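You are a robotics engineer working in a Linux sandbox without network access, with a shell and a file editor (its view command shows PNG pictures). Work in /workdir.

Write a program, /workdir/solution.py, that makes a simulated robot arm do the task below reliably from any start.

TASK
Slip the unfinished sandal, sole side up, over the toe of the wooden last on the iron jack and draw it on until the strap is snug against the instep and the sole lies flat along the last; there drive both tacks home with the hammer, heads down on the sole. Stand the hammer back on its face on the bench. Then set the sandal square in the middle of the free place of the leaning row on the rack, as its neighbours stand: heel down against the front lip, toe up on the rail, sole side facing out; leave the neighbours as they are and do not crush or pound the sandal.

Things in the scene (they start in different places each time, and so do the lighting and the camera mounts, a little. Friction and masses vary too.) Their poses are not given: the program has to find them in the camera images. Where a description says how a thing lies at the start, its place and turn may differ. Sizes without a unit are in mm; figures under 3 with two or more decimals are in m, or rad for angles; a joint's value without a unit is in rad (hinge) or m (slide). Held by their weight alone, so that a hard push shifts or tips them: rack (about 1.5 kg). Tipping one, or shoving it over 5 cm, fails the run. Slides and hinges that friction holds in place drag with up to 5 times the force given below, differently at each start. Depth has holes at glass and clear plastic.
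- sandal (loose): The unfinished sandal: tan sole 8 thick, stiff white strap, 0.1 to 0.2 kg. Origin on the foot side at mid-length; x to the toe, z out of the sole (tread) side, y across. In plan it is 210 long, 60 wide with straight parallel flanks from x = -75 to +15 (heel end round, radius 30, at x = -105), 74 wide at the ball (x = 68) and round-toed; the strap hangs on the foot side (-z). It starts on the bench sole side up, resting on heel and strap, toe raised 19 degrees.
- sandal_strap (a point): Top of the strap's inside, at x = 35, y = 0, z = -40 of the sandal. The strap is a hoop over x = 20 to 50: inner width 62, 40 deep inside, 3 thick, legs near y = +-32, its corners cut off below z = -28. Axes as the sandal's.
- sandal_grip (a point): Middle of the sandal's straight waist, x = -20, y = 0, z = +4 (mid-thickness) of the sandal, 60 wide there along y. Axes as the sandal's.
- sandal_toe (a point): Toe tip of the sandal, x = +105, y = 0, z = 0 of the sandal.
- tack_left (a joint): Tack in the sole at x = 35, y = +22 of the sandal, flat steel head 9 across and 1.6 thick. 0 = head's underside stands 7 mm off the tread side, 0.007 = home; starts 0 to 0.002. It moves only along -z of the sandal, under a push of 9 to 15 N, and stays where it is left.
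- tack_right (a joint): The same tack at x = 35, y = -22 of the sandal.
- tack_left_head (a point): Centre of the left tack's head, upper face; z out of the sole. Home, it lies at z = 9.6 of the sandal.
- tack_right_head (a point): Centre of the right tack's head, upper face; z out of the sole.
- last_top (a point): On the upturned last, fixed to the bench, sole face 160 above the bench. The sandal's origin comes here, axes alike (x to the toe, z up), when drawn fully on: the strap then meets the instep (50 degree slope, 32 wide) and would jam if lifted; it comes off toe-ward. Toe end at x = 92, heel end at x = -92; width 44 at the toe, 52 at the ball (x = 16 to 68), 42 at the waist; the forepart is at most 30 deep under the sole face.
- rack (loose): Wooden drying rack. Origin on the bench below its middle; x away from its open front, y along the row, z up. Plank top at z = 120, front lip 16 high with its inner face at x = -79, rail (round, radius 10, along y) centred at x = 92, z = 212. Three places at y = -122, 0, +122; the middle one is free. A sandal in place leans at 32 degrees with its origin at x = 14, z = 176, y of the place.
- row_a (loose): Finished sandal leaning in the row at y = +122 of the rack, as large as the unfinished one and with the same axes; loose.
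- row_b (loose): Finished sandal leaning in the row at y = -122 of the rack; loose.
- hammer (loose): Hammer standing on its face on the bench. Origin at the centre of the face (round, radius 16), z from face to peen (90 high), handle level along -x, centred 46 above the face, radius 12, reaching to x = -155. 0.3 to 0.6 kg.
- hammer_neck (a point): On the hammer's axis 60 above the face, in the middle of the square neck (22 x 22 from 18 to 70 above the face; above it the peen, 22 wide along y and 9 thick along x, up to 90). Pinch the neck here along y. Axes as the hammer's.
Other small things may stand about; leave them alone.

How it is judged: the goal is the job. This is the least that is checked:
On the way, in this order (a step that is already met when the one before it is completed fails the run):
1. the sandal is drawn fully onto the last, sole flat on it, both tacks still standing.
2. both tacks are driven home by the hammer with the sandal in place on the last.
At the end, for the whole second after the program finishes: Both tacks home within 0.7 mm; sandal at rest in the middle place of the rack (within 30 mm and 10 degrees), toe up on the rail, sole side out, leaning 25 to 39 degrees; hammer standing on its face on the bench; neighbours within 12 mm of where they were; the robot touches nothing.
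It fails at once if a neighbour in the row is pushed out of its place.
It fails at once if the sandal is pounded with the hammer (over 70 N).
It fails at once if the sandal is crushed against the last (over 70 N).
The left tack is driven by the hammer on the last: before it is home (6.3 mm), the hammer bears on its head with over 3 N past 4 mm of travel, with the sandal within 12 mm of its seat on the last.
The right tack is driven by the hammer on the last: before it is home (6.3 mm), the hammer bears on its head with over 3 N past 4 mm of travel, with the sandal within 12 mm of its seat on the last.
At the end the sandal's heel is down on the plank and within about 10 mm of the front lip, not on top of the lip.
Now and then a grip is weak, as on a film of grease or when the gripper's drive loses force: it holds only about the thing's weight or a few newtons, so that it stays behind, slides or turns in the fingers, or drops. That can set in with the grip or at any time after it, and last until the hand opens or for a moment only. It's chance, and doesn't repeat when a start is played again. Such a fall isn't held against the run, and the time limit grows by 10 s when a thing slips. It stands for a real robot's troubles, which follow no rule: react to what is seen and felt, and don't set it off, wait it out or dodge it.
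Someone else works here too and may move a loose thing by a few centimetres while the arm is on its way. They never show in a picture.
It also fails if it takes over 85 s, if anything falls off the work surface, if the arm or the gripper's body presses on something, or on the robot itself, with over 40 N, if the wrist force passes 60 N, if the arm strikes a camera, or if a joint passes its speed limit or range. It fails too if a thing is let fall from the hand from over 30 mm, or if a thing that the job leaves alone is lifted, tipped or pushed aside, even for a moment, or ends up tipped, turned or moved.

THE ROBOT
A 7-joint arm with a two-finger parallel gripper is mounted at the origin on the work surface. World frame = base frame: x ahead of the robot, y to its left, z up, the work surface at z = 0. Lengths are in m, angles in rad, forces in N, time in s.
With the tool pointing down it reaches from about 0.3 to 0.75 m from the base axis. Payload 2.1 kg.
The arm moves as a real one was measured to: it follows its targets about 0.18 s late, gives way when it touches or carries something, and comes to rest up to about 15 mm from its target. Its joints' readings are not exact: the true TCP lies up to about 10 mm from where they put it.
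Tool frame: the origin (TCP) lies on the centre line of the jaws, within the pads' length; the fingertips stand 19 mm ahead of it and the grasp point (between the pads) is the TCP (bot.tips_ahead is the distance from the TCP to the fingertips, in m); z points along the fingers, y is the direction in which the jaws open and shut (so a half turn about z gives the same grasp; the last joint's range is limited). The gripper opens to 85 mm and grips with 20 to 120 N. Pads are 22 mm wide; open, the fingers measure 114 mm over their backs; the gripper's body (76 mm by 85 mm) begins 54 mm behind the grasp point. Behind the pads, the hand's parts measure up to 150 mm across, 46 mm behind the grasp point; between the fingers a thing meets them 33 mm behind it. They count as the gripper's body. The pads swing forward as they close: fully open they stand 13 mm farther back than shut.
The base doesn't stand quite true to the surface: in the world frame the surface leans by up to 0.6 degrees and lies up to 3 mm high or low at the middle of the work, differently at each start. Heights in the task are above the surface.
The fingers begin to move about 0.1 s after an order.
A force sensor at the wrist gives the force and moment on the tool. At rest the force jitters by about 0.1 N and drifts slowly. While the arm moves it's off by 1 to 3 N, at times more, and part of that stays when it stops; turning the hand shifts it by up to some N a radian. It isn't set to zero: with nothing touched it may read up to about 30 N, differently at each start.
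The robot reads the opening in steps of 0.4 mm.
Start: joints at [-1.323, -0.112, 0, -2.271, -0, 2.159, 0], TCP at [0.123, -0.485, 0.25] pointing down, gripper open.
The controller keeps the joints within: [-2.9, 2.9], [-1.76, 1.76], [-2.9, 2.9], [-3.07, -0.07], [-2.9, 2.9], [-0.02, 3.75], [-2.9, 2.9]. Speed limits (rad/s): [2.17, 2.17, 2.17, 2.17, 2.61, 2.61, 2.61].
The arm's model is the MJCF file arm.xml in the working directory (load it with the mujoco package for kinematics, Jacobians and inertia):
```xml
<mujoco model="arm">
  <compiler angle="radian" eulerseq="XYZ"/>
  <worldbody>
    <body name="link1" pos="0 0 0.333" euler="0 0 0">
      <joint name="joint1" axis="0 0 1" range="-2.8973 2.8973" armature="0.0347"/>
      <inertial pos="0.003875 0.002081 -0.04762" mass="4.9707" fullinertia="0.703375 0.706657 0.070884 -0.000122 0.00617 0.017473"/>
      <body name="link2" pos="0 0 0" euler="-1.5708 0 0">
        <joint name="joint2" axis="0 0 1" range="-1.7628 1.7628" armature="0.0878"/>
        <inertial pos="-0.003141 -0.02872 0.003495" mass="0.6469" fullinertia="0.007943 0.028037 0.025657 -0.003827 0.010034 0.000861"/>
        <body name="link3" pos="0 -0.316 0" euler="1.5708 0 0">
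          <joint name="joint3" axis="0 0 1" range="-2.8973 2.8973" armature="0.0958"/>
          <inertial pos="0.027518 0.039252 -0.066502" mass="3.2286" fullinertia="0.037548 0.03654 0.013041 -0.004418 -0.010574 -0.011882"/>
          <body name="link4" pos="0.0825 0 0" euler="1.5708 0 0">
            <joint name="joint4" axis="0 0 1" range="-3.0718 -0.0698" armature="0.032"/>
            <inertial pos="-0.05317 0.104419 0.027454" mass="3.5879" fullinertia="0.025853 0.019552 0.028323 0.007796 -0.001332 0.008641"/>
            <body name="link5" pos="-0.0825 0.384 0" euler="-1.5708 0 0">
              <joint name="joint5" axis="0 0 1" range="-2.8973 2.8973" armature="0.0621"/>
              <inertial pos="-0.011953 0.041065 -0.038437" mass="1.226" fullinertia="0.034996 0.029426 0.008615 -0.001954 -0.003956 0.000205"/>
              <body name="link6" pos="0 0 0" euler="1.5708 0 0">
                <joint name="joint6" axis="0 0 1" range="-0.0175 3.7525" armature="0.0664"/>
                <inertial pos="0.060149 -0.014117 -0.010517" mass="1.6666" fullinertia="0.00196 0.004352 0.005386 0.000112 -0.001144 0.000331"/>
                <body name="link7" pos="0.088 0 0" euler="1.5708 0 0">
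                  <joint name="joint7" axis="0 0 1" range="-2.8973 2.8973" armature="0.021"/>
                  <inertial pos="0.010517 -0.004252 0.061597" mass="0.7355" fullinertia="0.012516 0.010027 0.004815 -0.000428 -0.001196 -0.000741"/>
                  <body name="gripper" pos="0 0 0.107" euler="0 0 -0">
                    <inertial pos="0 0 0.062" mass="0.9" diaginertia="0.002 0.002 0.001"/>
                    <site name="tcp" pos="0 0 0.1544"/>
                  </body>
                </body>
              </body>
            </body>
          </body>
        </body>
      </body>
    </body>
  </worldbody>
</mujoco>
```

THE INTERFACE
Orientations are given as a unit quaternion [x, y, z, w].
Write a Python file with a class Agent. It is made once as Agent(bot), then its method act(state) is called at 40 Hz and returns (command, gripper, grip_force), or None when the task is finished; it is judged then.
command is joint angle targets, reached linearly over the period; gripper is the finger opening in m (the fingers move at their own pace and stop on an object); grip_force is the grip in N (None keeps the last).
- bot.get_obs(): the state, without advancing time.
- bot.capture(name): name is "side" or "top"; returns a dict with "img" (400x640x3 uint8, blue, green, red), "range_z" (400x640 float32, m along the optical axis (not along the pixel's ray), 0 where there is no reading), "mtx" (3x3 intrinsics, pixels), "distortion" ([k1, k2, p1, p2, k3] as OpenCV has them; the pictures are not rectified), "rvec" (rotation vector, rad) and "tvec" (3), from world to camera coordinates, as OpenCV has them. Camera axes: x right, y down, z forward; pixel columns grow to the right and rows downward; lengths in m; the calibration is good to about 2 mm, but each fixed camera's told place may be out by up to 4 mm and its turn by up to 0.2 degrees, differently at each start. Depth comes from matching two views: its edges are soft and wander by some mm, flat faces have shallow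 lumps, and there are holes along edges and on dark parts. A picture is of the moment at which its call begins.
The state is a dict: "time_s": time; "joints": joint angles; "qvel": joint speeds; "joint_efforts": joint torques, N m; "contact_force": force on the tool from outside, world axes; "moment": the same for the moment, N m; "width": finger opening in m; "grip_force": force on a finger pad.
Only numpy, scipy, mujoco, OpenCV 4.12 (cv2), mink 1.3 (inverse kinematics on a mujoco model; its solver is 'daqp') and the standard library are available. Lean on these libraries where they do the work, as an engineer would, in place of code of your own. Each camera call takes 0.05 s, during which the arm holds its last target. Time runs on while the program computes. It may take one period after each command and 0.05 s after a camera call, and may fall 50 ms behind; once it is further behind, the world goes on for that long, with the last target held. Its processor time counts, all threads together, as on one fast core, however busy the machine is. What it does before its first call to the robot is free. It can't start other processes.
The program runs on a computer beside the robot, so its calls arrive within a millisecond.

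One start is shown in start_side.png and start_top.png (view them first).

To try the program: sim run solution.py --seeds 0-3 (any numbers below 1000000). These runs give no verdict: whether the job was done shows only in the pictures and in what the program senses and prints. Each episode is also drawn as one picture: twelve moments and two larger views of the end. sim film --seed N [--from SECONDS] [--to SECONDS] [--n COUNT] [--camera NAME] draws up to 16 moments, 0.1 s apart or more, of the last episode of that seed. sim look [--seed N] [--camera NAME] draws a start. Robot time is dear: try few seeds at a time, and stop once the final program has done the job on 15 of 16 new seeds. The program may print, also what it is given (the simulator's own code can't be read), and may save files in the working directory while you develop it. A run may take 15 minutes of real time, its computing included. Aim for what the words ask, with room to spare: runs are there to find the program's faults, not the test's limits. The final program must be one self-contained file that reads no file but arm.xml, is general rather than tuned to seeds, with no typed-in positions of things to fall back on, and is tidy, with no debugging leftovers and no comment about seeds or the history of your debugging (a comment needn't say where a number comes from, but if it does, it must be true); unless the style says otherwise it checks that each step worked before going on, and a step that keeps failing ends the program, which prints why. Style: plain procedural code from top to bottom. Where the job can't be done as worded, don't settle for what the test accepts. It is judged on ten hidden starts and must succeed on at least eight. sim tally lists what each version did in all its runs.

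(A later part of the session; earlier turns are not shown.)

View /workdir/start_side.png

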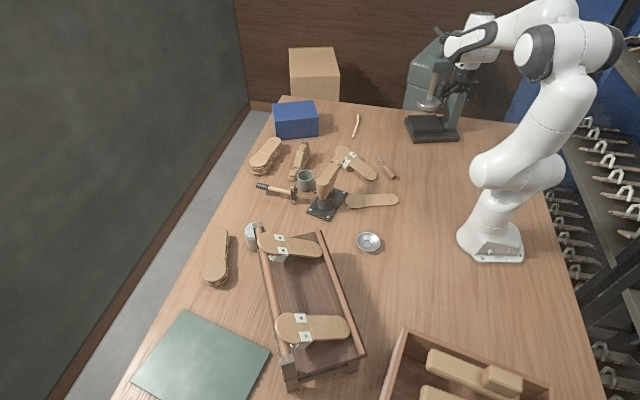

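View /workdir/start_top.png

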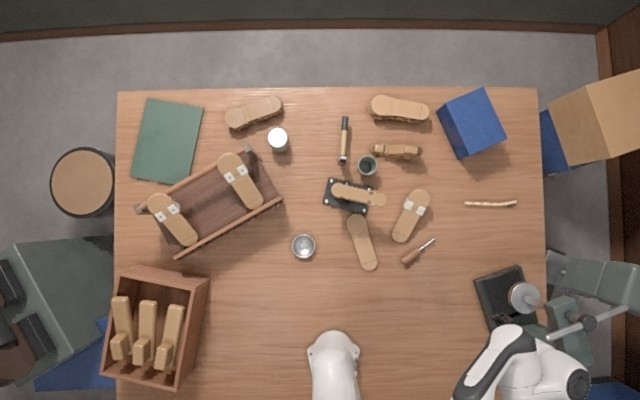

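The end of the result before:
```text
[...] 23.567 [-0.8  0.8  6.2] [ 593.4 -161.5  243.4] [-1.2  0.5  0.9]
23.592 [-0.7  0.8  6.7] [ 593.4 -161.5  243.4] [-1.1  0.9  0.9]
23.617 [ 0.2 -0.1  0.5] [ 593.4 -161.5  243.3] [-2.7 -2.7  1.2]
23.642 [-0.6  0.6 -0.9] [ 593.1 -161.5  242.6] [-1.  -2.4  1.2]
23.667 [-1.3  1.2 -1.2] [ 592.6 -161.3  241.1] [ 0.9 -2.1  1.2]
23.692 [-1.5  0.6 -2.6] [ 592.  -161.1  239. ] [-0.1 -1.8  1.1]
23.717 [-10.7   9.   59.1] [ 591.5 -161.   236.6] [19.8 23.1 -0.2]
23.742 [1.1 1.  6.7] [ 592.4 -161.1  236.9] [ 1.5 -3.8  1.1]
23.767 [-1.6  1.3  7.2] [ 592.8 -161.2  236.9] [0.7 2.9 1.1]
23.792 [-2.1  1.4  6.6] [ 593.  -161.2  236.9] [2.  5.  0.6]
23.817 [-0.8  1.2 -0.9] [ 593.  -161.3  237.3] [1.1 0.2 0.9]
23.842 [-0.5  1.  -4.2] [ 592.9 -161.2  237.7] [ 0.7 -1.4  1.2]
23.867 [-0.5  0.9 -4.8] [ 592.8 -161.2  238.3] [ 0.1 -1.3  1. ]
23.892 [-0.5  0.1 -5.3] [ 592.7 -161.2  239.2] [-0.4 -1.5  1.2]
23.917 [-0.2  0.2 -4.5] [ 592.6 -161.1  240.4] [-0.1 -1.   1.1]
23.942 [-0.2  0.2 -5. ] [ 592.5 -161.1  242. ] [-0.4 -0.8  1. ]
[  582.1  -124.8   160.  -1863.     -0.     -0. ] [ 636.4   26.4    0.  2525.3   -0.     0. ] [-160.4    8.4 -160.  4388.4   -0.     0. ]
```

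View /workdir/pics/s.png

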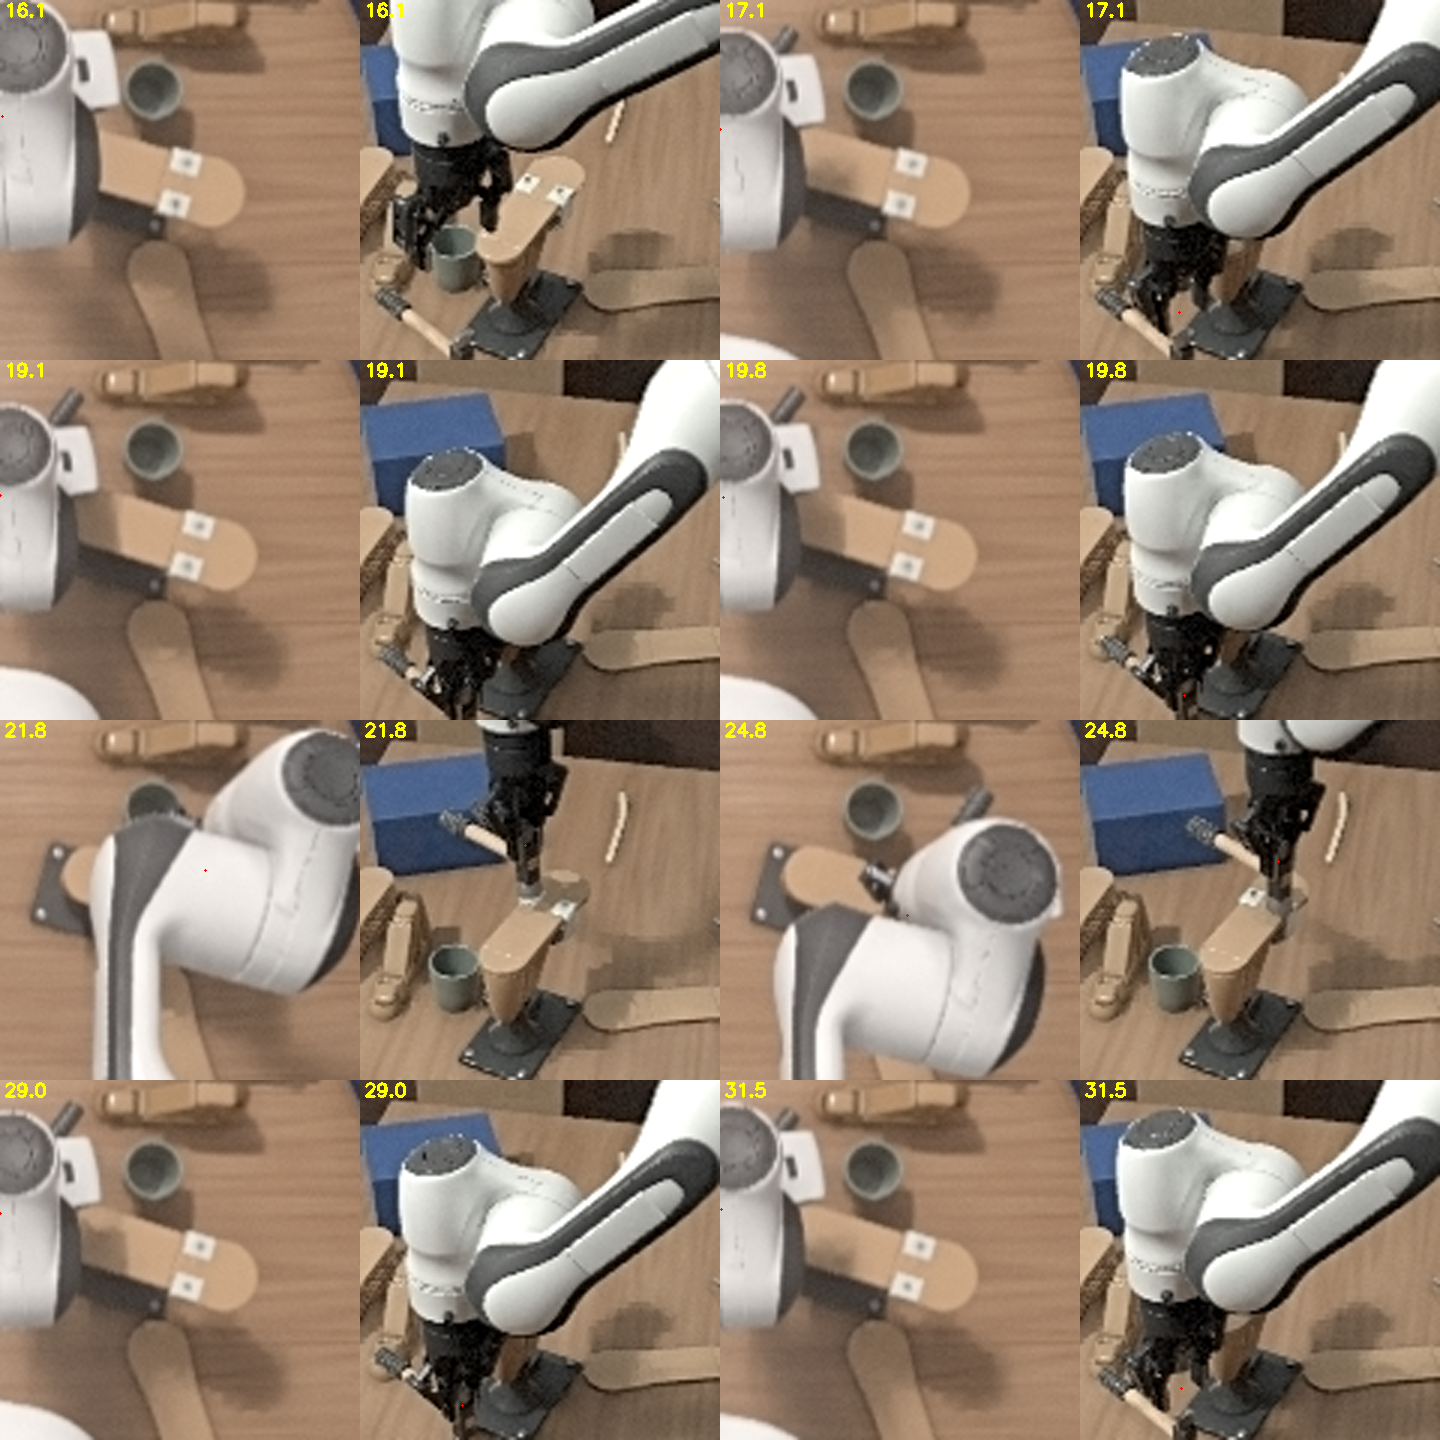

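```bash
cd /workdir && cat > t2.py <<'EOF'
from ov import *
np.set_printoptions(precision=1,suppress=True)
T,C,S=load(sys.argv[1]);r=[]
for i in range(4,len(C)-1,2):
    t=C[i][2]['time_s']
    if not any(abs(t-float(a))<.15 for a in sys.argv[2:]): continue
    V=views(C,i);H=at(C[i]);L=C[i][4]['last'];Sd=C[i][4]['sandal']
    p=apply(L,np.array([.035,0,.03]))
    tk=apply(L,np.array([[.035,.022,.0166],[.035,-.022,.0166]]))
    face=H@pose(z=-.0686)
    print(t,coordinates(inv(L)@face)*1000)
    r.append(crop(C[i+1],V[1],p,[(H[None,:3,3],(0,0,255)),(tk,(255,0,0)),(apply(face,arc((0,0,0),16,0,345,24)[:,:3]),(0,255,0)),(apply(L,SANDAL.edges[:34,:3]),(0,255,255))],h=32,s=11))
sheet(r,2)
EOF
python t2.py 4187 16.1 21.8 24.8 | cat
```

View /workdir/pics/s.png

```text
16.05 [-160.3    7.9   -0.9 1246.3   -0.4   -1.8]
21.7917 [  34.5   20.1   29.2 1245.2  -79.2    0.4]
24.7667 [  31.6  -21.7   24.5 1256.1  -10.1    0.4]
```

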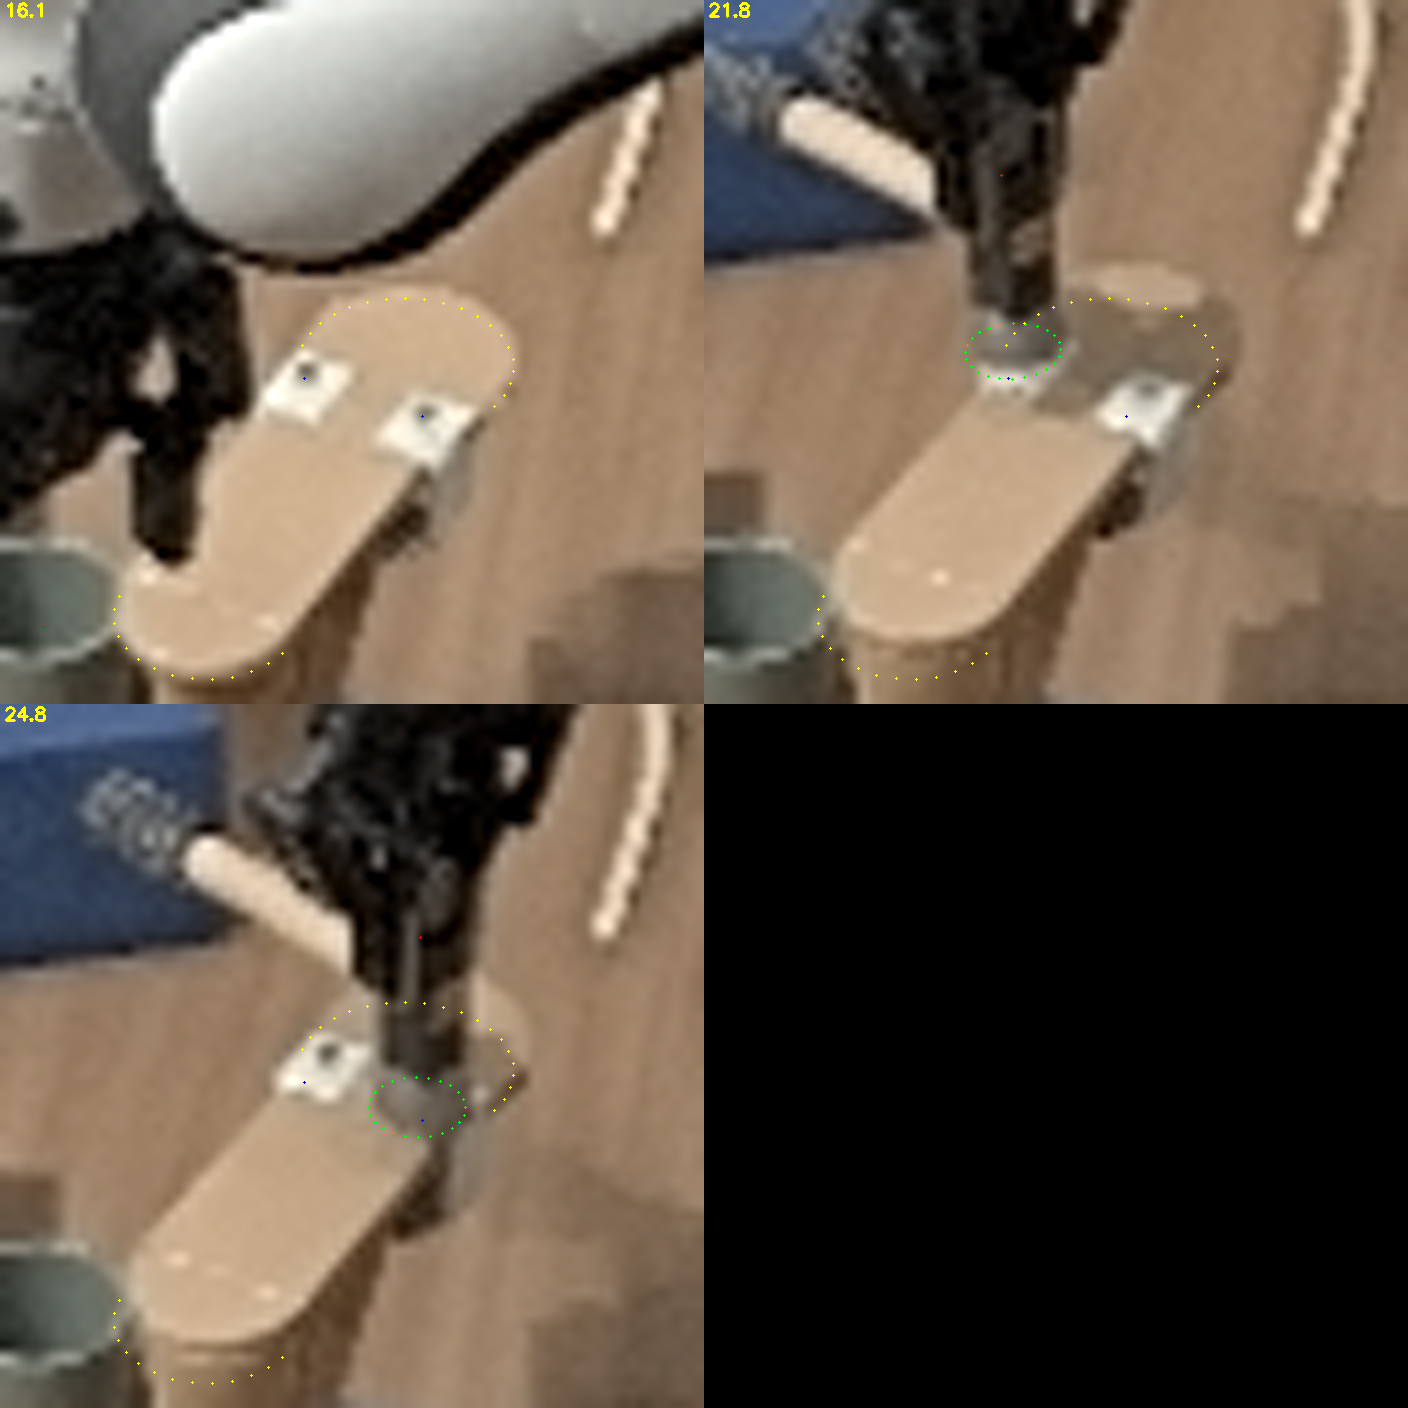

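```bash
cd /workdir && ls; ls logs | wc -l; ls caps* 2>/dev/null | head -50; cat sv.py lib.py; sim tally | tail -20
```

```text
MUJOCO_LOG.TXT
arm.xml
cal.py
cal2.py
cal_tail.py
calrun.py
ctl.py
data
dev.py
dev_tail.py
ed.py
f_a.py
f_b.py
f_c.py
f_d.py
fa.txt
fault_tail.py
fb.txt
fc.txt
fd.txt
full.py
grab.py
hv.py
ident.py
kin.py
lib.py
logs
mk.sh
o1.txt
o2.txt
ov.py
p0.py
p1.py
part_arm.py
part_head.py
part_job.py
part_shapes.py
part_vision.py
pics
pl.py
solution.py
start_side.png
start_top.png
sv.py
t1.py
t2.py
v.py
24
import pickle,sys,glob
from ov import *
np.set_printoptions(precision=1,suppress=True,linewidth=200)
class Bot(B):
    def __init__(s,c): s.c=c;s.n={'top':0,'side':0}
    def capture(s,n): s.n[n]+=1;return s.c[s.n[n]-1][n]
def surveyed(C):
    c=[{'top':C[k][1],'side':C[k+2][1]} for k in(0,1)];r=make_robot(Bot(c));survey(r);return r
if __name__=='__main__':
  for L in sys.argv[1:]:
    T,C,S=load(L);r=surveyed(C);V=[make_view([C[k][1]],r.levels[C[k][0]]) for k in(0,2)];h0=r.hammer
    print(L,'survey %.2f'%search_bench(V[:1],HAMMER,pose(),.075)[1],[coordinates(inv(h0)@fit([v],HAMMER,h0,STANDING))[[0,1,3]]*1e3 for v in V])
    ref=None
    for i in range(4,len(C)-1,2):
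        V=views(C,i);H=at(C[i]);w=C[i][2]['width'];t=C[i][2]['time_s']
        if .045<w<.055:
            st=[h0,search_near(V,HAMMER,shifted(h0,(.025,-.03,0))@pose(yaw=.2),.06,.35)[0],search_near(V,HAMMER,h0@HAMMER_TIPPED,.06,.35)[0]];P=[fit(V,HAMMER,x,STANDING) for x in st]
            print('  %.1f hover'%t,[(coordinates(inv(h0)@x)[[0,1,3]]*1e3) for x in P[:2]],['%.2f'%evidence(V,HAMMER,x) for x in P]);ref=None
        elif w<.03:
            if ref is None:
                P=fit(V,HAMMER,fit(V,HAMMER,upright(H@inv(HAMMER_GRASP)),STANDING),STANDING);ref=inv(H)@P;b0=C[i][3];print('  %.1f pinch'%t,coordinates(inv(h0)@P)[[0,1,3]]*1e3,coordinates(ref)*1e3)
            else:
                R.base=b0;R.held=ref;now,sl,tu=see_held(R,V,HAMMER);print('  %.1f held z=%.0f'%(t,H[2,3]*1e3),coordinates(now@inv(ref))*1e3,'%.2f'%evidence(V,HAMMER,hand(R)@now),int(C[i][2]['grip_force']))
import pickle,numpy as np,cv2
np.set_printoptions(precision=4,suppress=True,linewidth=160)
def cloud(d,z=None):
    R=cv2.Rodrigues(np.array(d['rvec']))[0];t=np.array(d['tvec']).ravel()
    u,v=np.meshgrid(np.arange(640.),np.arange(400.))
    n=cv2.undistortPoints(np.stack([u,v],-1).reshape(-1,1,2),np.array(d['mtx']),np.array(d['distortion'])).reshape(400,640,2)
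    z=d['range_z'] if z is None else z
    P=np.concatenate([n*z[...,None],z[...,None]],-1)
    return (P-t)@R, z>0
def proj(d,P):
    return cv2.projectPoints(np.array(P,float).reshape(-1,1,3),np.array(d['rvec']),np.array(d['tvec']),np.array(d['mtx']),np.array(d['distortion']))[0].reshape(-1,2)
def hm(P,ok,lo=-.01,hi=.25):
    im=cv2.applyColorMap((np.clip((P[...,2]-lo)/(hi-lo),0,1)*255).astype(np.uint8),cv2.COLORMAP_TURBO);im[~ok]=0;return im
def up(im,s): return cv2.resize(im,None,fx=s,fy=s,interpolation=cv2.INTER_NEAREST)
def plot(series,fn,W=1500,H=190):
    ims=[]
    for name,t,Y in series:
        Y=np.array(Y,float).reshape(len(t),-1);im=np.full((H,W,3),255,np.uint8);lo,hi=np.nanmin(Y),np.nanmax(Y)+1e-9
        X=lambda t_:((np.array(t_)-t[0])/(t[-1]-t[0])*(W-70)+60)
        for s in range(int(t[0])+1,int(t[-1])+1):
            x=int(X(s));cv2.line(im,(x,0),(x,H),(230,230,230));cv2.putText(im,str(s),(x,H-2),0,.35,(0,0,0))
        for v in np.linspace(lo,hi,5):
            y=int(H-15-(v-lo)/(hi-lo)*(H-30));cv2.line(im,(60,y),(W,y),(230,230,230));cv2.putText(im,'%.4g'%v,(0,y),0,.4,(0,0,0))
        for j in range(Y.shape[1]):
            cv2.polylines(im,[np.c_[X(t),H-15-(Y[:,j]-lo)/(hi-lo)*(H-30)].astype(np.int32)],False,[(0,0,255),(0,160,0),(255,0,0),(0,0,0),(200,0,200),(0,180,180),(180,180,0)][j%7])
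        cv2.putText(im,name,(70,14),0,.5,(0,0,0));ims.append(im)
    cv2.imwrite(fn,np.vstack(ims))
def load(i):
    import os
    T,C,S=[],[],[]
    for e in('','1','2','3'):
      if os.path.exists(f'logs/{i}.pkl{e}'):
       with open(f'logs/{i}.pkl{e}','rb') as f:
        while 1:
            try: x=pickle.load(f)
            except Exception: break
            if x[0]=='c' and x[2]['range_z'].dtype==np.uint16: x[2]['range_z']=x[2]['range_z'].astype(np.float32)/1e4
            {'t':T,'c':C,'s':S}[x[0]].append(x[1:])
    return T,C,S
version 1, grab.py: 8 runs, on seeds 0-7; peak wrist force 0 N, highest fall 0 mm, largest shift of a thing to be left alone 0 mm
version 2, ident.py: 3 runs, on seeds 0-2; peak wrist force 38 N, highest fall 0 mm, largest shift of a thing to be left alone 0 mm
version 3, dev.py: 2 runs, on seeds 0-1; peak wrist force 34 N, highest fall 3 mm, largest shift of a thing to be left alone 1 mm
version 4, dev.py: 4 runs, on seeds 0,2-4; peak wrist force 42 N, highest fall 1 mm, largest shift of a thing to be left alone 0 mm
version 5, dev.py: 4 runs, on seeds 4-7; peak wrist force 26 N, highest fall 25 mm, largest shift of a thing to be left alone 0 mm
version 6, dev.py: 8 runs, on seeds 10-17; peak wrist force 26 N, highest fall 1 mm, largest shift of a thing to be left alone 30 mm
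version 7, calrun.py: 3 runs, on seeds 1,3,14; peak wrist force 6 N, highest fall 0 mm, largest shift of a thing to be left alone 0 mm
version 8, dev.py: 5 runs, on seeds 4,10-11,14,16; peak wrist force 26 N, highest fall 1 mm, largest shift of a thing to be left alone 6 mm
version 9, f_b.py: 1 runs, on seeds 21; peak wrist force 23 N, highest fall 1 mm, largest shift of a thing to be left alone 0 mm
version 10, f_c.py: 1 runs, on seeds 22; peak wrist force 23 N, highest fall 0 mm, largest shift of a thing to be left alone 0 mm
version 11, f_d.py: 1 runs, on seeds 23; peak wrist force 22 N, highest fall 1 mm, largest shift of a thing to be left alone 0 mm
version 12, f_a.py: 1 runs, on seeds 20; peak wrist force 23 N, highest fall 1 mm, largest shift of a thing to be left alone 0 mm
The program as it stands hasn't run.
```

```bash
cd /workdir && cat grab.py; ls data; cat > grab2.py <<'EOF'
import pickle, numpy as np, os
class Agent:
    def __init__(s,bot):
        c=[{},{}]
        for n in('top','side'):
            for k in(0,1):
                d=bot.capture(n);d['range_z']=(d['range_z']*1e4).clip(0,65000).astype(np.uint16);c[k][n]=d
        i='%d'%(abs(bot.get_obs()['contact_force'][0])*1e5);print('id',i);os.makedirs('starts',exist_ok=True);pickle.dump(c,open(f'starts/{i}.pkl','wb'))
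    def act(s,st): return None
EOF
sim run grab2.py --seeds 30-61 > g2.txt; grep -c id g2.txt; head -8 g2.txt
```

```text
import numpy as np, pickle, time, os
class Agent:
    def __init__(s,bot):
        s.bot=bot; s.n=0; s.caps=[]; s.st=[]
        print([a for a in dir(bot) if not a.startswith('_')], bot.tips_ahead)
    def act(s,st):
        if s.n==0: s.q=np.array(st['joints']); print(st)
        s.n+=1; s.st.append(st)
        if s.n<=4:
            s.caps.append({c:s.bot.capture(c) for c in('top','side')})
            return s.q,0.085,40
        k=len(os.listdir('data'))
        pickle.dump(s.caps,open(f'data/start{k}.pkl','wb'))
        return None
id_948.pkl
start0.pkl
start1.pkl
start2.pkl
start3.pkl
start4.pkl
start5.pkl
start6.pkl
start7.pkl
touch662508.pk
touch961706.pk
touch993386.pk
32
seed 30: ran (1.5 s)
  peaks (forces smoothed over 0.04 s; joint_speed as a share of its limit): {'wrist_N': 0.05, 'joint_speed': 0.0}
  printed:
    id 164023
seed 31: ran (1.5 s)
  peaks (forces smoothed over 0.04 s; joint_speed as a share of its limit): {'wrist_N': 0.07, 'joint_speed': 0.0}
  printed:
    id 705587
```

```bash
cd /workdir && cat > lay.py <<'EOF'
import pickle,re,glob,os
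import numpy as np
from multiprocessing import Pool
from lib import load
import full
from full import *
np.set_printoptions(precision=0,suppress=True,linewidth=200)
MSG=[]
full.dbg=lambda t:MSG.append(t)
class Bot:
    def __init__(s,c): s.c=c;s.n={'top':0,'side':0}
    def get_obs(s): return dict(joints=np.array([-1.323,-.112,0,-2.271,0,2.159,0]),contact_force=np.zeros(3),time_s=0)
    def capture(s,n): s.n[n]+=1;return s.c[s.n[n]-1][n]
ids=dict(zip(map(int,re.findall(r'seed (\d+): ran',open('g2.txt').read())),re.findall(r'id (\d+)',open('g2.txt').read())))
for k,v in {0:3378,1:948,2:252,3:3053,4:7630,5:1457,6:3348,7:1809,10:2188,11:5048,12:2690,13:1661,14:4173,15:1450,16:3718,17:8438,20:7190,21:4187,22:2769,23:8760}.items():
    ids[k]='L%d'%v
    if not os.path.exists(f'starts/L{v}.pkl'):
        T,C,S=load(v);pickle.dump([{'top':C[j][1],'side':C[j+2][1]} for j in(0,1)],open(f'starts/L{v}.pkl','wb'))
def shots(seed):
    c=pickle.load(open(f'starts/{ids[seed]}.pkl','rb'))
    for x in c:
        for d in x.values():
            if d['range_z'].dtype==np.uint16: d['range_z']=d['range_z'].astype(np.float32)/1e4
    return c
def robot(seed):
    r=make_robot(Bot(shots(seed)));survey(r);return r
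def one(seed):
    MSG.clear()
    try:
        r=robot(seed);o=f"{seed:3d} {[m.split()[1] for m in MSG]} ham@last {coordinates(inv(r.last)@r.hammer)[[0,1,3]]*[1e3,1e3,57.3]}"
        MSG.clear()
        for f in(plan_sandal_grasp,plan_hammer_grasp):
            try: f(r);o+=' | '+MSG[-1]
            except Failed as e: o+=' | FAIL'
        return o
    except Failed as e: return f'{seed} {e} {MSG}'
if __name__=='__main__':
    for o in Pool(4).map(one,sorted(ids)): print(o)
EOF
OMP_NUM_THREADS=1 python lay.py
```

```text
  0 ['0.90', '0.83', '0.89', '0.51'] ham@last [-29.  91. -59.] | way 16.0 0.083 [-20.   0.   1.   0.  -0.   0.] [-12.   3.  36.] | way 7.8 0.05 [  -0.    0.   68. 3142. -150.    0.] [ 0.  0. 60.]
  1 ['0.86', '0.90', '0.87', '0.55'] ham@last [ 23. 180. 260.] | way 15.4 0.083 [  -20.    -0.     1. -6283.  -120.     0.] [-10.   7.  36.] | way 8.6 0.038 [  -0.    0.   68. 3142.    0.   -0.] [ 0.  0. 60.]
  2 ['0.88', '0.82', '0.88', '0.65'] ham@last [-17. 147. -77.] | way 9.2 0.083 [-3. -0.  1.  0.  0. -0.] [-12.  -1.  36.] | way 16.0 0.05 [    0.    -0.    68. -3142.    -0.    -0.] [ 0.  0. 60.]
  3 ['0.91', '0.81', '0.89', '0.66'] ham@last [-76. 112. 288.] | way 14.6 0.083 [  -48.    -0.     5. -6283.  -120.     0.] [-12.   2.  36.] | way 16.0 0.05 [    0.    -0.    68. -3142.     0.     0.] [ 0.  0. 60.]
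  4 ['0.78', '0.83', '0.79', '0.73'] ham@last [-158.   44.  278.] | way 13.0 0.083 [-35.   0.   2.   0.  -0.   0.] [-88.  18.  10.] | way 7.7 0.05 [    0.     0.    68. -3142.    -0.    -0.] [ 0.  0. 60.]
  5 ['0.90', '0.69', '0.86', '0.69'] ham@last [ 32. 141. 256.] | way 15.5 0.083 [-3. -0.  1. -0. -0. -0.] [-8.  9. 36.] | way 16.0 0.05 [    0.     0.    68. -3142.     0.    -0.] [ 0.  0. 60.]
  6 ['0.84', '0.74', '0.76', '0.60'] ham@last [-87. 119. 274.] | way 15.4 0.083 [  -20.    -0.     1. -6283.  -120.     0.] [-11.   5.  36.] | way 16.0 0.05 [    0.     0.    68. -3142.     0.     0.] [ 0.  0. 60.]
  7 ['0.91', '0.72', '0.91', '0.70'] ham@last [-14. 119. 264.] | way 16.0 0.083 [-20.   0.   1.   0.   0.   0.] [-11.  -4.  36.] | way 16.0 0.05 [    0.     0.    68. -3142.    -0.    -0.] [ 0.  0. 60.]
 10 ['0.89', '0.78', '0.88', '0.47'] ham@last [-59. 101. -59.] | way 16.0 0.083 [-20.  -0.   1.   0.  -0.   0.] [-11.  -4.  36.] | way 16.0 0.05 [   -0.    -0.    68. -3142.    -0.    -0.] [ 0.  0. 60.]
 11 ['0.84', '0.86', '0.82', '0.63'] ham@last [-98. 134. 251.] | way 16.0 0.083 [  -20.    -0.     1. -6283.    -0.    -0.] [-8.  9. 36.] | way 16.0 0.05 [  -0.    0.   68. 3142.   -0.   -0.] [ 0.  0. 60.]
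 12 ['0.90', '0.89', '0.91', '0.70'] ham@last [ -4. 116. 267.] | way 16.0 0.083 [-20.   0.   1.   0.   0.   0.] [-6. 11. 36.] | way 16.0 0.05 [  -0.    0.   68. 3142.   -0.   -0.] [ 0.  0. 60.]
 13 ['0.91', '0.77', '0.89', '0.52'] ham@last [-115.  110.  285.] | way 16.0 0.083 [-20.  -0.   1.  -0.  -0.   0.] [-11.   4.  36.] | way 16.0 0.05 [    0.     0.    68. -3142.    -0.    -0.] [ 0.  0. 60.]
 14 ['0.85', '0.85', '0.89', '0.76'] ham@last [-70. 207. 252.] | way 14.4 0.083 [  -3.   -0.    1.    0. -120.   -0.] [ 17. -11.  47.] | way 16.0 0.05 [    0.    -0.    68. -3142.    -0.    -0.] [ 0.  0. 60.]
 15 ['0.87', '0.75', '0.91', '0.70'] ham@last [-79. 172. 253.] | way 16.0 0.083 [-20.   0.   1.   0.  -0.  -0.] [-12.  -1.  36.] | way 16.0 0.05 [    0.     0.    68. -3142.    -0.    -0.] [ 0.  0. 60.]
 16 ['0.89', '0.74', '0.88', '0.71'] ham@last [  26.  100. -100.] | way 11.0 0.07 [  -58.    -0.     7. -6283.  -120.     0.] [-10.   6.  36.] | way 16.0 0.05 [    0.    -0.    68. -3142.     0.     0.] [ 0.  0. 60.]
 17 ['0.89', '0.74', '0.87', '0.63'] ham@last [-92.  99. 273.] | way 15.4 0.083 [ -20.   -0.    1.   -0. -120.   -0.] [-7.  9. 36.] | way 16.0 0.05 [  -0.    0.   68. 3142.    0.   -0.] [ 0.  0. 60.]
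 20 ['0.89', '0.88', '0.87', '0.61'] ham@last [-41. 150. 237.] | way 15.4 0.083 [ -20.   -0.    1.    0. -120.   -0.] [-7. 10. 36.] | way 16.0 0.05 [   -0.    -0.    68. -3142.    -0.     0.] [ 0.  0. 60.]
 21 ['0.89', '0.67', '0.85', '0.64'] ham@last [-160.    8.  252.] | way 15.4 0.083 [ -20.    0.    1.    0. -120.    0.] [-11.   4.  36.] | way -9.6 0.05 [    0.    -0.    68. -3142.    -0.    -0.] [ 0.  0. 60.]
 22 ['0.91', '0.76', '0.87', '0.63'] ham@last [-11. 115. 262.] | way 15.2 0.083 [-48.   0.   5.   0.  -0.   0.] [-12.  -2.  36.] | way 16.0 0.05 [    0.    -0.    68. -3142.    -0.    -0.] [ 0.  0. 60.]
 23 ['0.89', '0.83', '0.89', '0.66'] ham@last [-141.   77.  310.] | way 15.2 0.083 [-48.   0.   5.   0.  -0.   0.] [-12.  -0.  36.] | way 16.0 0.05 [   0.    0.   68. 3142.   -0.    0.] [ 0.  0. 60.]
 30 ['0.91', '0.88', '0.88', '0.71'] ham@last [-26. 119. 264.] | way 15.4 0.083 [ -20.    0.    1.    0. -120.   -0.] [-10.   6.  36.] | way 16.0 0.05 [    0.    -0.    68. -3142.     0.     0.] [ 0.  0. 60.]
 31 ['0.87', '0.80', '0.81', '0.69'] ham@last [-178.  107.  270.] | way 13.4 0.083 [ -58.    0.    7.    0. -300.   -0.] [-12.  -2.  36.] | way 16.0 0.05 [    0.     0.    68. -3142.     0.     0.] [ 0.  0. 60.]
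 32 ['0.85', '0.86', '0.91', '0.63'] ham@last [ 15. 169. -92.] | way 16.0 0.083 [-20.   0.   1.   0.   0.  -0.] [-10.   7.  36.] | way 16.0 0.05 [  -0.    0.   68. 3142.    0.   -0.] [ 0.  0. 60.]
 33 ['0.89', '0.81', '0.88', '0.52'] ham@last [-66. 173. 289.] | way 15.4 0.083 [ -20.   -0.    1.    0. -120.    0.] [-10.   7.  36.] | way 16.0 0.05 [    0.    -0.    68. -3142.    -0.    -0.] [ 0.  0. 60.]
 34 ['0.88', '0.76', '0.84', '0.78'] ham@last [-15. 113. 255.] | way 15.4 0.083 [ -20.   -0.    1.   -0. -120.    0.] [-12.   3.  36.] | way 16.0 0.05 [   0.    0.   68. 3142.   -0.    0.] [ 0.  0. 60.]
 35 ['0.83', '0.68', '0.81', '0.66'] ham@last [-55. 213. 239.] | way 15.4 0.083 [ -20.    0.    1.    0. -120.   -0.] [-7. 10. 36.] | way 16.0 0.05 [    0.     0.    68. -3142.    -0.     0.] [ 0.  0. 60.]
 36 ['0.88', '0.83', '0.88', '0.77'] ham@last [-46. 122. 238.] | way 16.0 0.083 [-20.  -0.   1.  -0.   0.   0.] [-12.   3.  36.] | way 16.0 0.05 [    0.    -0.    68. -3142.    -0.    -0.] [ 0.  0. 60.]
 37 ['0.91', '0.72', '0.90', '0.54'] ham@last [-96. 116. 290.] | way 15.5 0.083 [-3. -0.  1.  0. -0.  0.] [-9.  8. 36.] | way 16.0 0.05 [    0.     0.    68. -3142.     0.    -0.] [ 0.  0. 60.]
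 38 ['0.88', '0.78', '0.89', '0.80'] ham@last [-90. 140. 235.] | way 15.2 0.083 [-48.   0.   5.   0.  -0.   0.] [-12.  -1.  36.] | way 16.0 0.05 [   0.    0.   68. 3142.   -0.    0.] [ 0.  0. 60.]
 39 ['0.86', '0.80', '0.88', '0.71'] ham@last [ 15. 124. 247.] | way 15.5 0.083 [-3.  0.  1.  0.  0. -0.] [-10.   7.  36.] | way 16.0 0.05 [  -0.    0.   68. 3142.   -0.    0.] [ 0.  0. 60.]
 40 ['0.89', '0.72', '0.84', '0.64'] ham@last [-32. 132. 281.] | way 15.4 0.083 [ -20.    0.    1.    0. -120.   -0.] [-8.  9. 36.] | way 16.0 0.05 [    0.    -0.    68. -3142.     0.    -0.] [ 0.  0. 60.]
 41 ['0.86', '0.72', '0.88', '0.68'] ham@last [-46.  95. 248.] | way 16.0 0.083 [-20.   0.   1.   0.  -0.  -0.] [-8.  9. 36.] | way 13.6 0.05 [    0.     0.    68. -3142.     0.    -0.] [ 0.  0. 60.]
 42 ['0.88', '0.76', '0.87', '0.72'] ham@last [-114.  172.  273.] | way 16.0 0.083 [-20.   0.   1.   0.   0.   0.] [-12.   2.  36.] | way 16.0 0.05 [    0.     0.    68. -3142.     0.     0.] [ 0.  0. 60.]
 43 ['0.88', '0.85', '0.89', '0.53'] ham@last [-173.  138.  268.] | way 15.5 0.083 [-3. -0.  1.  0. -0. -0.] [-11.   4.  36.] | way 16.0 0.05 [   0.    0.   68. 3142.    0.   -0.] [ 0.  0. 60.]
 44 ['0.88', '0.84', '0.92', '0.62'] ham@last [-46. 156. 264.] | way 15.4 0.083 [ -20.    0.    1.    0. -120.   -0.] [-10.   6.  36.] | way 16.0 0.05 [   0.    0.   68. 3142.    0.   -0.] [ 0.  0. 60.]
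 45 ['0.87', '0.86', '0.84', '0.60'] ham@last [ -1. 191. 237.] | way 15.5 0.083 [-3.  0.  1.  0. -0. -0.] [-7. 10. 36.] | way 10.6 0.05 [   0.    0.   68. 3142.    0.    0.] [ 0.  0. 60.]
 46 ['0.89', '0.83', '0.85', '0.75'] ham@last [-141.  131.  248.] | way 15.4 0.083 [ -20.   -0.    1.    0. -120.   -0.] [-10.   7.  36.] | way 16.0 0.05 [    0.     0.    68. -3142.     0.     0.] [ 0.  0. 60.]
 47 ['0.87', '0.90', '0.91', '0.58'] ham@last [-112.  115.  260.] | way 14.0 0.083 [ -20.    0.    1.    0. -300.   -0.] [19. -7. 47.] | way 16.0 0.05 [   0.    0.   68. 3142.    0.    0.] [ 0.  0. 60.]
 48 ['0.88', '0.88', '0.88', '0.65'] ham@last [-53. 188. 252.] | way 15.4 0.083 [  -20.    -0.     1. -6283.  -120.     0.] [-9.  8. 36.] | way 16.0 0.05 [   0.    0.   68. 3142.   -0.   -0.] [ 0.  0. 60.]
 49 ['0.86', '0.74', '0.89', '0.72'] ham@last [ 14. 122. -88.] | way 15.5 0.083 [-3.  0.  1.  0.  0. -0.] [-8.  9. 36.] | way 16.0 0.05 [    0.    -0.    68. -3142.    -0.    -0.] [ 0.  0. 60.]
 50 ['0.90', '0.83', '0.91', '0.75'] ham@last [ 71. 106. 231.] | way 15.5 0.083 [-3.  0.  1.  0. -0.  0.] [-12.   2.  36.] | way 13.8 0.05 [   0.    0.   68. 3142.    0.   -0.] [ 0.  0. 60.]
 51 ['0.91', '0.81', '0.91', '0.70'] ham@last [-161.  110.  266.] | way 16.0 0.083 [-20.  -0.   1.   0.  -0.  -0.] [-12.   1.  36.] | way 16.0 0.05 [    0.    -0.    68. -3142.     0.    -0.] [ 0.  0. 60.]
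 52 ['0.91', '0.85', '0.88', '0.74'] ham@last [-124.  100.  257.] | way 15.4 0.083 [ -20.    0.    1.    0. -120.   -0.] [-11.   5.  36.] | way 16.0 0.05 [   0.    0.   68. 3142.   -0.   -0.] [ 0.  0. 60.]
 53 ['0.89', '0.89', '0.88', '0.70'] ham@last [ 36. 141. -89.] | way 15.4 0.083 [  -20.    -0.     1. -6283.  -120.    -0.] [-10.   6.  36.] | way 16.0 0.05 [   0.    0.   68. 3142.   -0.    0.] [ 0.  0. 60.]
 54 ['0.84', '0.72', '0.80', '0.54'] ham@last [-29. 134. -72.] | way 16.0 0.083 [-20.   0.   1.   0.  -0.  -0.] [-12.   0.  36.] | way 16.0 0.05 [  -0.    0.   68. 3142.    0.    0.] [ 0.  0. 60.]
 55 ['0.90', '0.81', '0.88', '0.73'] ham@last [-85. 109. 253.] | way 16.0 0.083 [-20.   0.   1.   0.  -0.   0.] [-12.   3.  36.] | way 16.0 0.05 [    0.     0.    68. -3142.     0.    -0.] [ 0.  0. 60.]
 56 ['0.89', '0.87', '0.90', '0.70'] ham@last [-93. 108. 249.] | way 16.0 0.083 [-20.   0.   1.   0.   0.  -0.] [-12.   1.  36.] | way 16.0 0.05 [   0.    0.   68. 3142.    0.   -0.] [ 0.  0. 60.]
 57 ['0.90', '0.77', '0.85', '0.63'] ham@last [-48. 131. 280.] | way 15.4 0.083 [ -20.   -0.    1.    0. -120.   -0.] [-12.   3.  36.] | way 16.0 0.05 [  -0.    0.   68. 3142.   -0.    0.] [ 0.  0. 60.]
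 58 ['0.84', '0.75', '0.84', '0.59'] ham@last [ 21. 121. -93.] | way 16.0 0.083 [-20.   0.   1.   0.  -0.  -0.] [-12.  -2.  36.] | way 16.0 0.05 [   0.    0.   68. 3142.   -0.   -0.] [ 0.  0. 60.]
 59 ['0.93', '0.80', '0.91', '0.67'] ham@last [  0. 110. -73.] | way 15.4 0.083 [ -20.   -0.    1.    0. -120.   -0.] [-10.   7.  36.] | way 16.0 0.05 [    0.     0.    68. -3142.     0.    -0.] [ 0.  0. 60.]
 60 ['0.87', '0.78', '0.87', '0.61'] ham@last [-168.   37.  291.] | way 12.2 0.083 [  -3.   -0.    1.    0. -300.   -0.] [ 16. -13.  47.] | way 12.6 0.05 [    0.     0.    68. -3142.    -0.    -0.] [ 0.  0. 60.]
 61 ['0.92', '0.85', '0.89', '0.70'] ham@last [-90. 209. 286.] | way 15.4 0.083 [ -20.   -0.    1.    0. -120.   -0.] [-9.  8. 36.] | way 16.0 0.05 [   0.    0.   68. 3142.   -0.    0.] [ 0.  0. 60.]
```

```bash
cd /workdir && cat > t3.py <<'EOF'
from ov import *
import glob,re
from multiprocessing import Pool
np.set_printoptions(precision=1,suppress=True,linewidth=200)
def one(L):
    T,C,S=load(L);o=[L]
    o.append(' '.join(re.sub(r'\s+',' ',s[1]) for s in S if re.search('touch|on last|plank',s[1])))
    for i in range(4,len(C)-1,2):
        st=C[i][2]
        if st['width']<.03 and at(C[i])[2,3]>.2:
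            V=views(C,i);R.last=C[i][4]['last'];P=see_on_last(R,V)
            o.append('   %.1f %s %.2f'%(st['time_s'],coordinates(inv(C[i][4]['sandal'])@P)[[0,1,3]]*1e3,evidence(V,SANDAL,P)))
    return '\n'.join(o)
for o in Pool(4).map(one,'3378 252 3053 7630 1457 3348 1809 2188 5048 2690 1661 4173 1450 3718 8438 7190 4187 2769 8760'.split()): print(o)
EOF
OMP_NUM_THREADS=1 python t3.py
```

```text
3378
 . touch [120.6 0.2 -1.9 0.3 0.6 0.9]  . on last 0.94 [3.9 0.1 0. 8.1 0. 0. ]  . on last 0.93 [3.8 0. 0. 7.3 0. 0. ]  . plank True [-67.7 -0.2 119.5]
   23.7 [0.1 0.2 0.4] 0.95
   27.7 [-0.2 -0.1  0.5] 0.89
252
 . touch [120.5 0. -0.7 -1.2 0.8 0.3]  . on last 1.56 [2.1 0.3 0. 3.5 0. 0. ]  . on last 1.44 [2.3 0.1 0. 6.8 0. 0. ]  . plank True [-67.6 -0.4 119.5]
   24.2 [ 0.1 -0.  -2.4] 0.70
   27.6 [-0.3  0.3  5.8] 0.93
3053

7630
 . touch [120. -0. 0.4 -0.1 0.1 -0.6]  . on last 1.50 [ 1.1 -1. -0. -5.2 -0. 0. ]  . on last 1.47 [ 1. -1.1 -0. -4. -0. 0. ]  . plank True [-67.7 -0.2 119.7]  . on last 1.09 [ 6.8 -5.6 -0. 98. 0. 0. ]  . plank True [-67.5 -0.1 118.2]
   23.9 [-0.3  0.  -2.7] 1.04
   27.7 [ -2.   -0.3 -12. ] 0.58
   44.6 [ -2.2   0.1 -13.7] 0.58
   48.1 [ -2.9   0.6 -31.8] 0.69
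1457
 . touch [120.7 0. -0.6 0.2 0.7 0.4]  . on last 1.40 [ 1.9 -0.1 0. 5. 0. 0. ]  . on last 1.32 [ 2.1 -0.1 0. 8.3 0. 0. ]  . on last 1.33 [ 2. -0.2 0. 7.8 0. 0. ]  . plank True [-67.8 -0.1 118.1]
   27.6 [ 1.8  0.3 -2.9] 0.77
   31.0 [1.1 0.1 5.3] 0.86
3348
 . touch [120.5 0.2 -0.1 0.7 0.6 0.1]  . on last 1.39 [ 1.2 -0.2 -0. 10. 0. 0. ]  . on last 1.24 [ 1.2 0.1 -0. 4.7 0. 0. ]  . plank True [-67.4 0. 118.6]
   21.3 [-0.7  0.8 -0.9] 0.70
   25.0 [-0.3  0.8 -2.5] 1.00
1809
 . touch [120.7 0.6 0.3 0.2 0.8 1.4]  . on last 1.34 [ 2.6 -0.8 0. -4.3 0. 0. ]  . on last 1.24 [ 2.5 -0.8 0. -4.7 0. 0. ]  . plank True [-67.7 -0.3 119.8]
   24.3 [-0.1  0.4 -2.6] 0.80
   27.7 [-0.4  0.2  2.1] 0.83
2188
 . touch [120.3 0.2 -1.3 0.9 0.6 0.9]  . on last 1.56 [ 0.8 -0.7 -0. -3.5 0. 0. ]  . on last 1.52 [ 0.6 -0.7 -0. -3.8 -0. 0. ]  . plank True [-67.6 0.2 119.4]
   25.6 [-1.7 -0.4  0.2] 0.81
   29.2 [-0.9 -0.1 -7.1] 0.83
5048
 . touch [120.2 -0.1 0.2 -0.6 -0.2 -1.3]  . on last 1.54 [ 1.6 -1. -0. 7.5 0. 0. ]  . on last 1.09 [ 1.6 -1.2 -0. 10.4 0. -0. ]  . plank True [-67.6 -0. 119.8]  . on last 1.08 [ 1.6 -0.4 -0. 16.8 0. -0. ]  . on last 1.53 [ 1.5 -0.7 -0. 17.8 0. 0. ]  . plank True [-67.8 -0.3 121.9]
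   20.9 [-0.4 -0.   2.8] 0.71
   24.5 [-0.1  0.1 -5. ] 0.90
2690
 . touch [120.1 -0.3 1.3 1. -0.4 -2.1]  . on last 1.08 [ 1.6 -0.5 -0. 4.7 -0. 0. ]  . on last 1.04 [ 1.8 -0.5 -0. 6. -0. 0. ]  . plank True [-67.5 -0.4 119.4]
   20.4 [  0.4   1.4 -10.3] 0.53
   23.9 [ 0.2  0.7 -6.5] 0.76
1661
 . touch [120.6 0.1 -3.4 0.1 0.3 -0.2]  . on last 1.49 [ 1.5 -0.2 0. 0.6 0. 0. ]  . on last 1.48 [ 1.4 -0.2 0. -2. 0. 0. ]  . plank True [-67.9 -0.2 119.8]
   24.4 [ 0.4  0.2 -4.3] 0.83
   27.9 [0.3 0.2 0.7] 0.93
4173
 . touch [119.8 -0.2 0.3 -0.1 -1.3 -1.4]  . on last 1.68 [ 1.2 -1.4 0. -25. 0. -0. ]  . on last 1.68 [ 1.3 -1.3 0. -25.1 0. -0. ]  . plank True [-67.7 0.1 118.8]
   21.8 [-0.3 -0.2 -6.5] 0.75
   26.0 [-0.2  0.2  0.3] 1.12
1450
 . touch [120.3 -0.1 -1.3 0.2 0.5 0.2]  . on last 1.60 [ 2.6 -0.9 0. -6.4 0. 0. ]  . on last 1.55 [ 2.6 -0.9 0. -9.7 0. -0. ]  . plank True [-67.8 -0.2 119.2]
   23.0 [ 2.9 -0.4  4.3] 0.60
   26.5 [ 0.4  0.5 -1. ] 0.92
3718
 . touch [120.1 0. 1.3 -0.8 1. 1. ]  . on last 0.91 [ 5.5 0.6 0. 11.7 0. 0. ]  . on last 0.94 [ 5.6 0.9 0. 11.9 0. -0. ]  . plank True [-67.6 0.2 119.4]
   22.5 [0.2 0.2 0.2] 0.68
   26.0 [-0.9 -0.1 10.8] 0.80
8438
 . touch [120.7 -0. -1.1 0.1 0.7 -0. ]  . on last 1.40 [ 0.9 -0.7 -0. 2.5 0. 0. ]  . on last 1.37 [ 0.6 -0.8 -0. 0.9 0. 0. ]  . plank True [-67.4 -0.3 116.9]
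   20.9 [-0.4  0.1 -9.5] 0.84
   24.5 [-0.3  0.3 -4.8] 1.02
7190
 . touch [119.9 0. -1. -1.2 0.1 -0.1]  . on last 1.58 [ 2.4 -1.3 0. 4.3 0. 0. ]  . on last 1.55 [ 2.3 -1.2 0. 3.4 0. 0. ]  . plank True [-67.6 -0. 120.1]
   32.4 [ 0.5  0.3 -9.8] 0.79
   35.9 [ 0.1  0.1 -3.9] 1.10
4187
 . touch [120.1 0. 7.2 -1.2 0.2 0.4]  . on last 1.31 [ 1.1 1.1 0. -13.1 0. -0. ]  . on last 0.84 [ 14.7 1.7 0. -35.5 -0. 0. ]  . plank True [-67.6 -0.1 119.5]
   21.8 [ 16.4   2.6 -12.6] 0.76
   24.8 [16.4  2.7 -6.7] 0.67
2769
 . touch [120.1 0.2 -0.6 -0.6 0.8 1.2]  . on last 1.29 [ 1.5 -0.1 0. 2.9 0. 0. ]  . on last 1.15 [ 1.7 -0.3 0. 3.6 0. 0. ]  . plank True [-68. 0. 119.1]
   23.0 [1.5 0.5 1.2] 0.76
   26.4 [0.8 0.3 6.6] 0.83
8760
 . touch [120.2 -0.1 3.5 -0.9 -0. -1.1]  . on last 1.56 [ 1.3 -0.5 -0. -4.9 0. 0. ]  . on last 1.18 [ 1.4 -0.6 -0. -7.1 0. 0. ]  . plank True [-67.5 -0.1 120.6]
   25.1 [-1.2  0.2 -7.7] 0.86
   28.6 [-1.2  0.1 -0.2] 0.87
```

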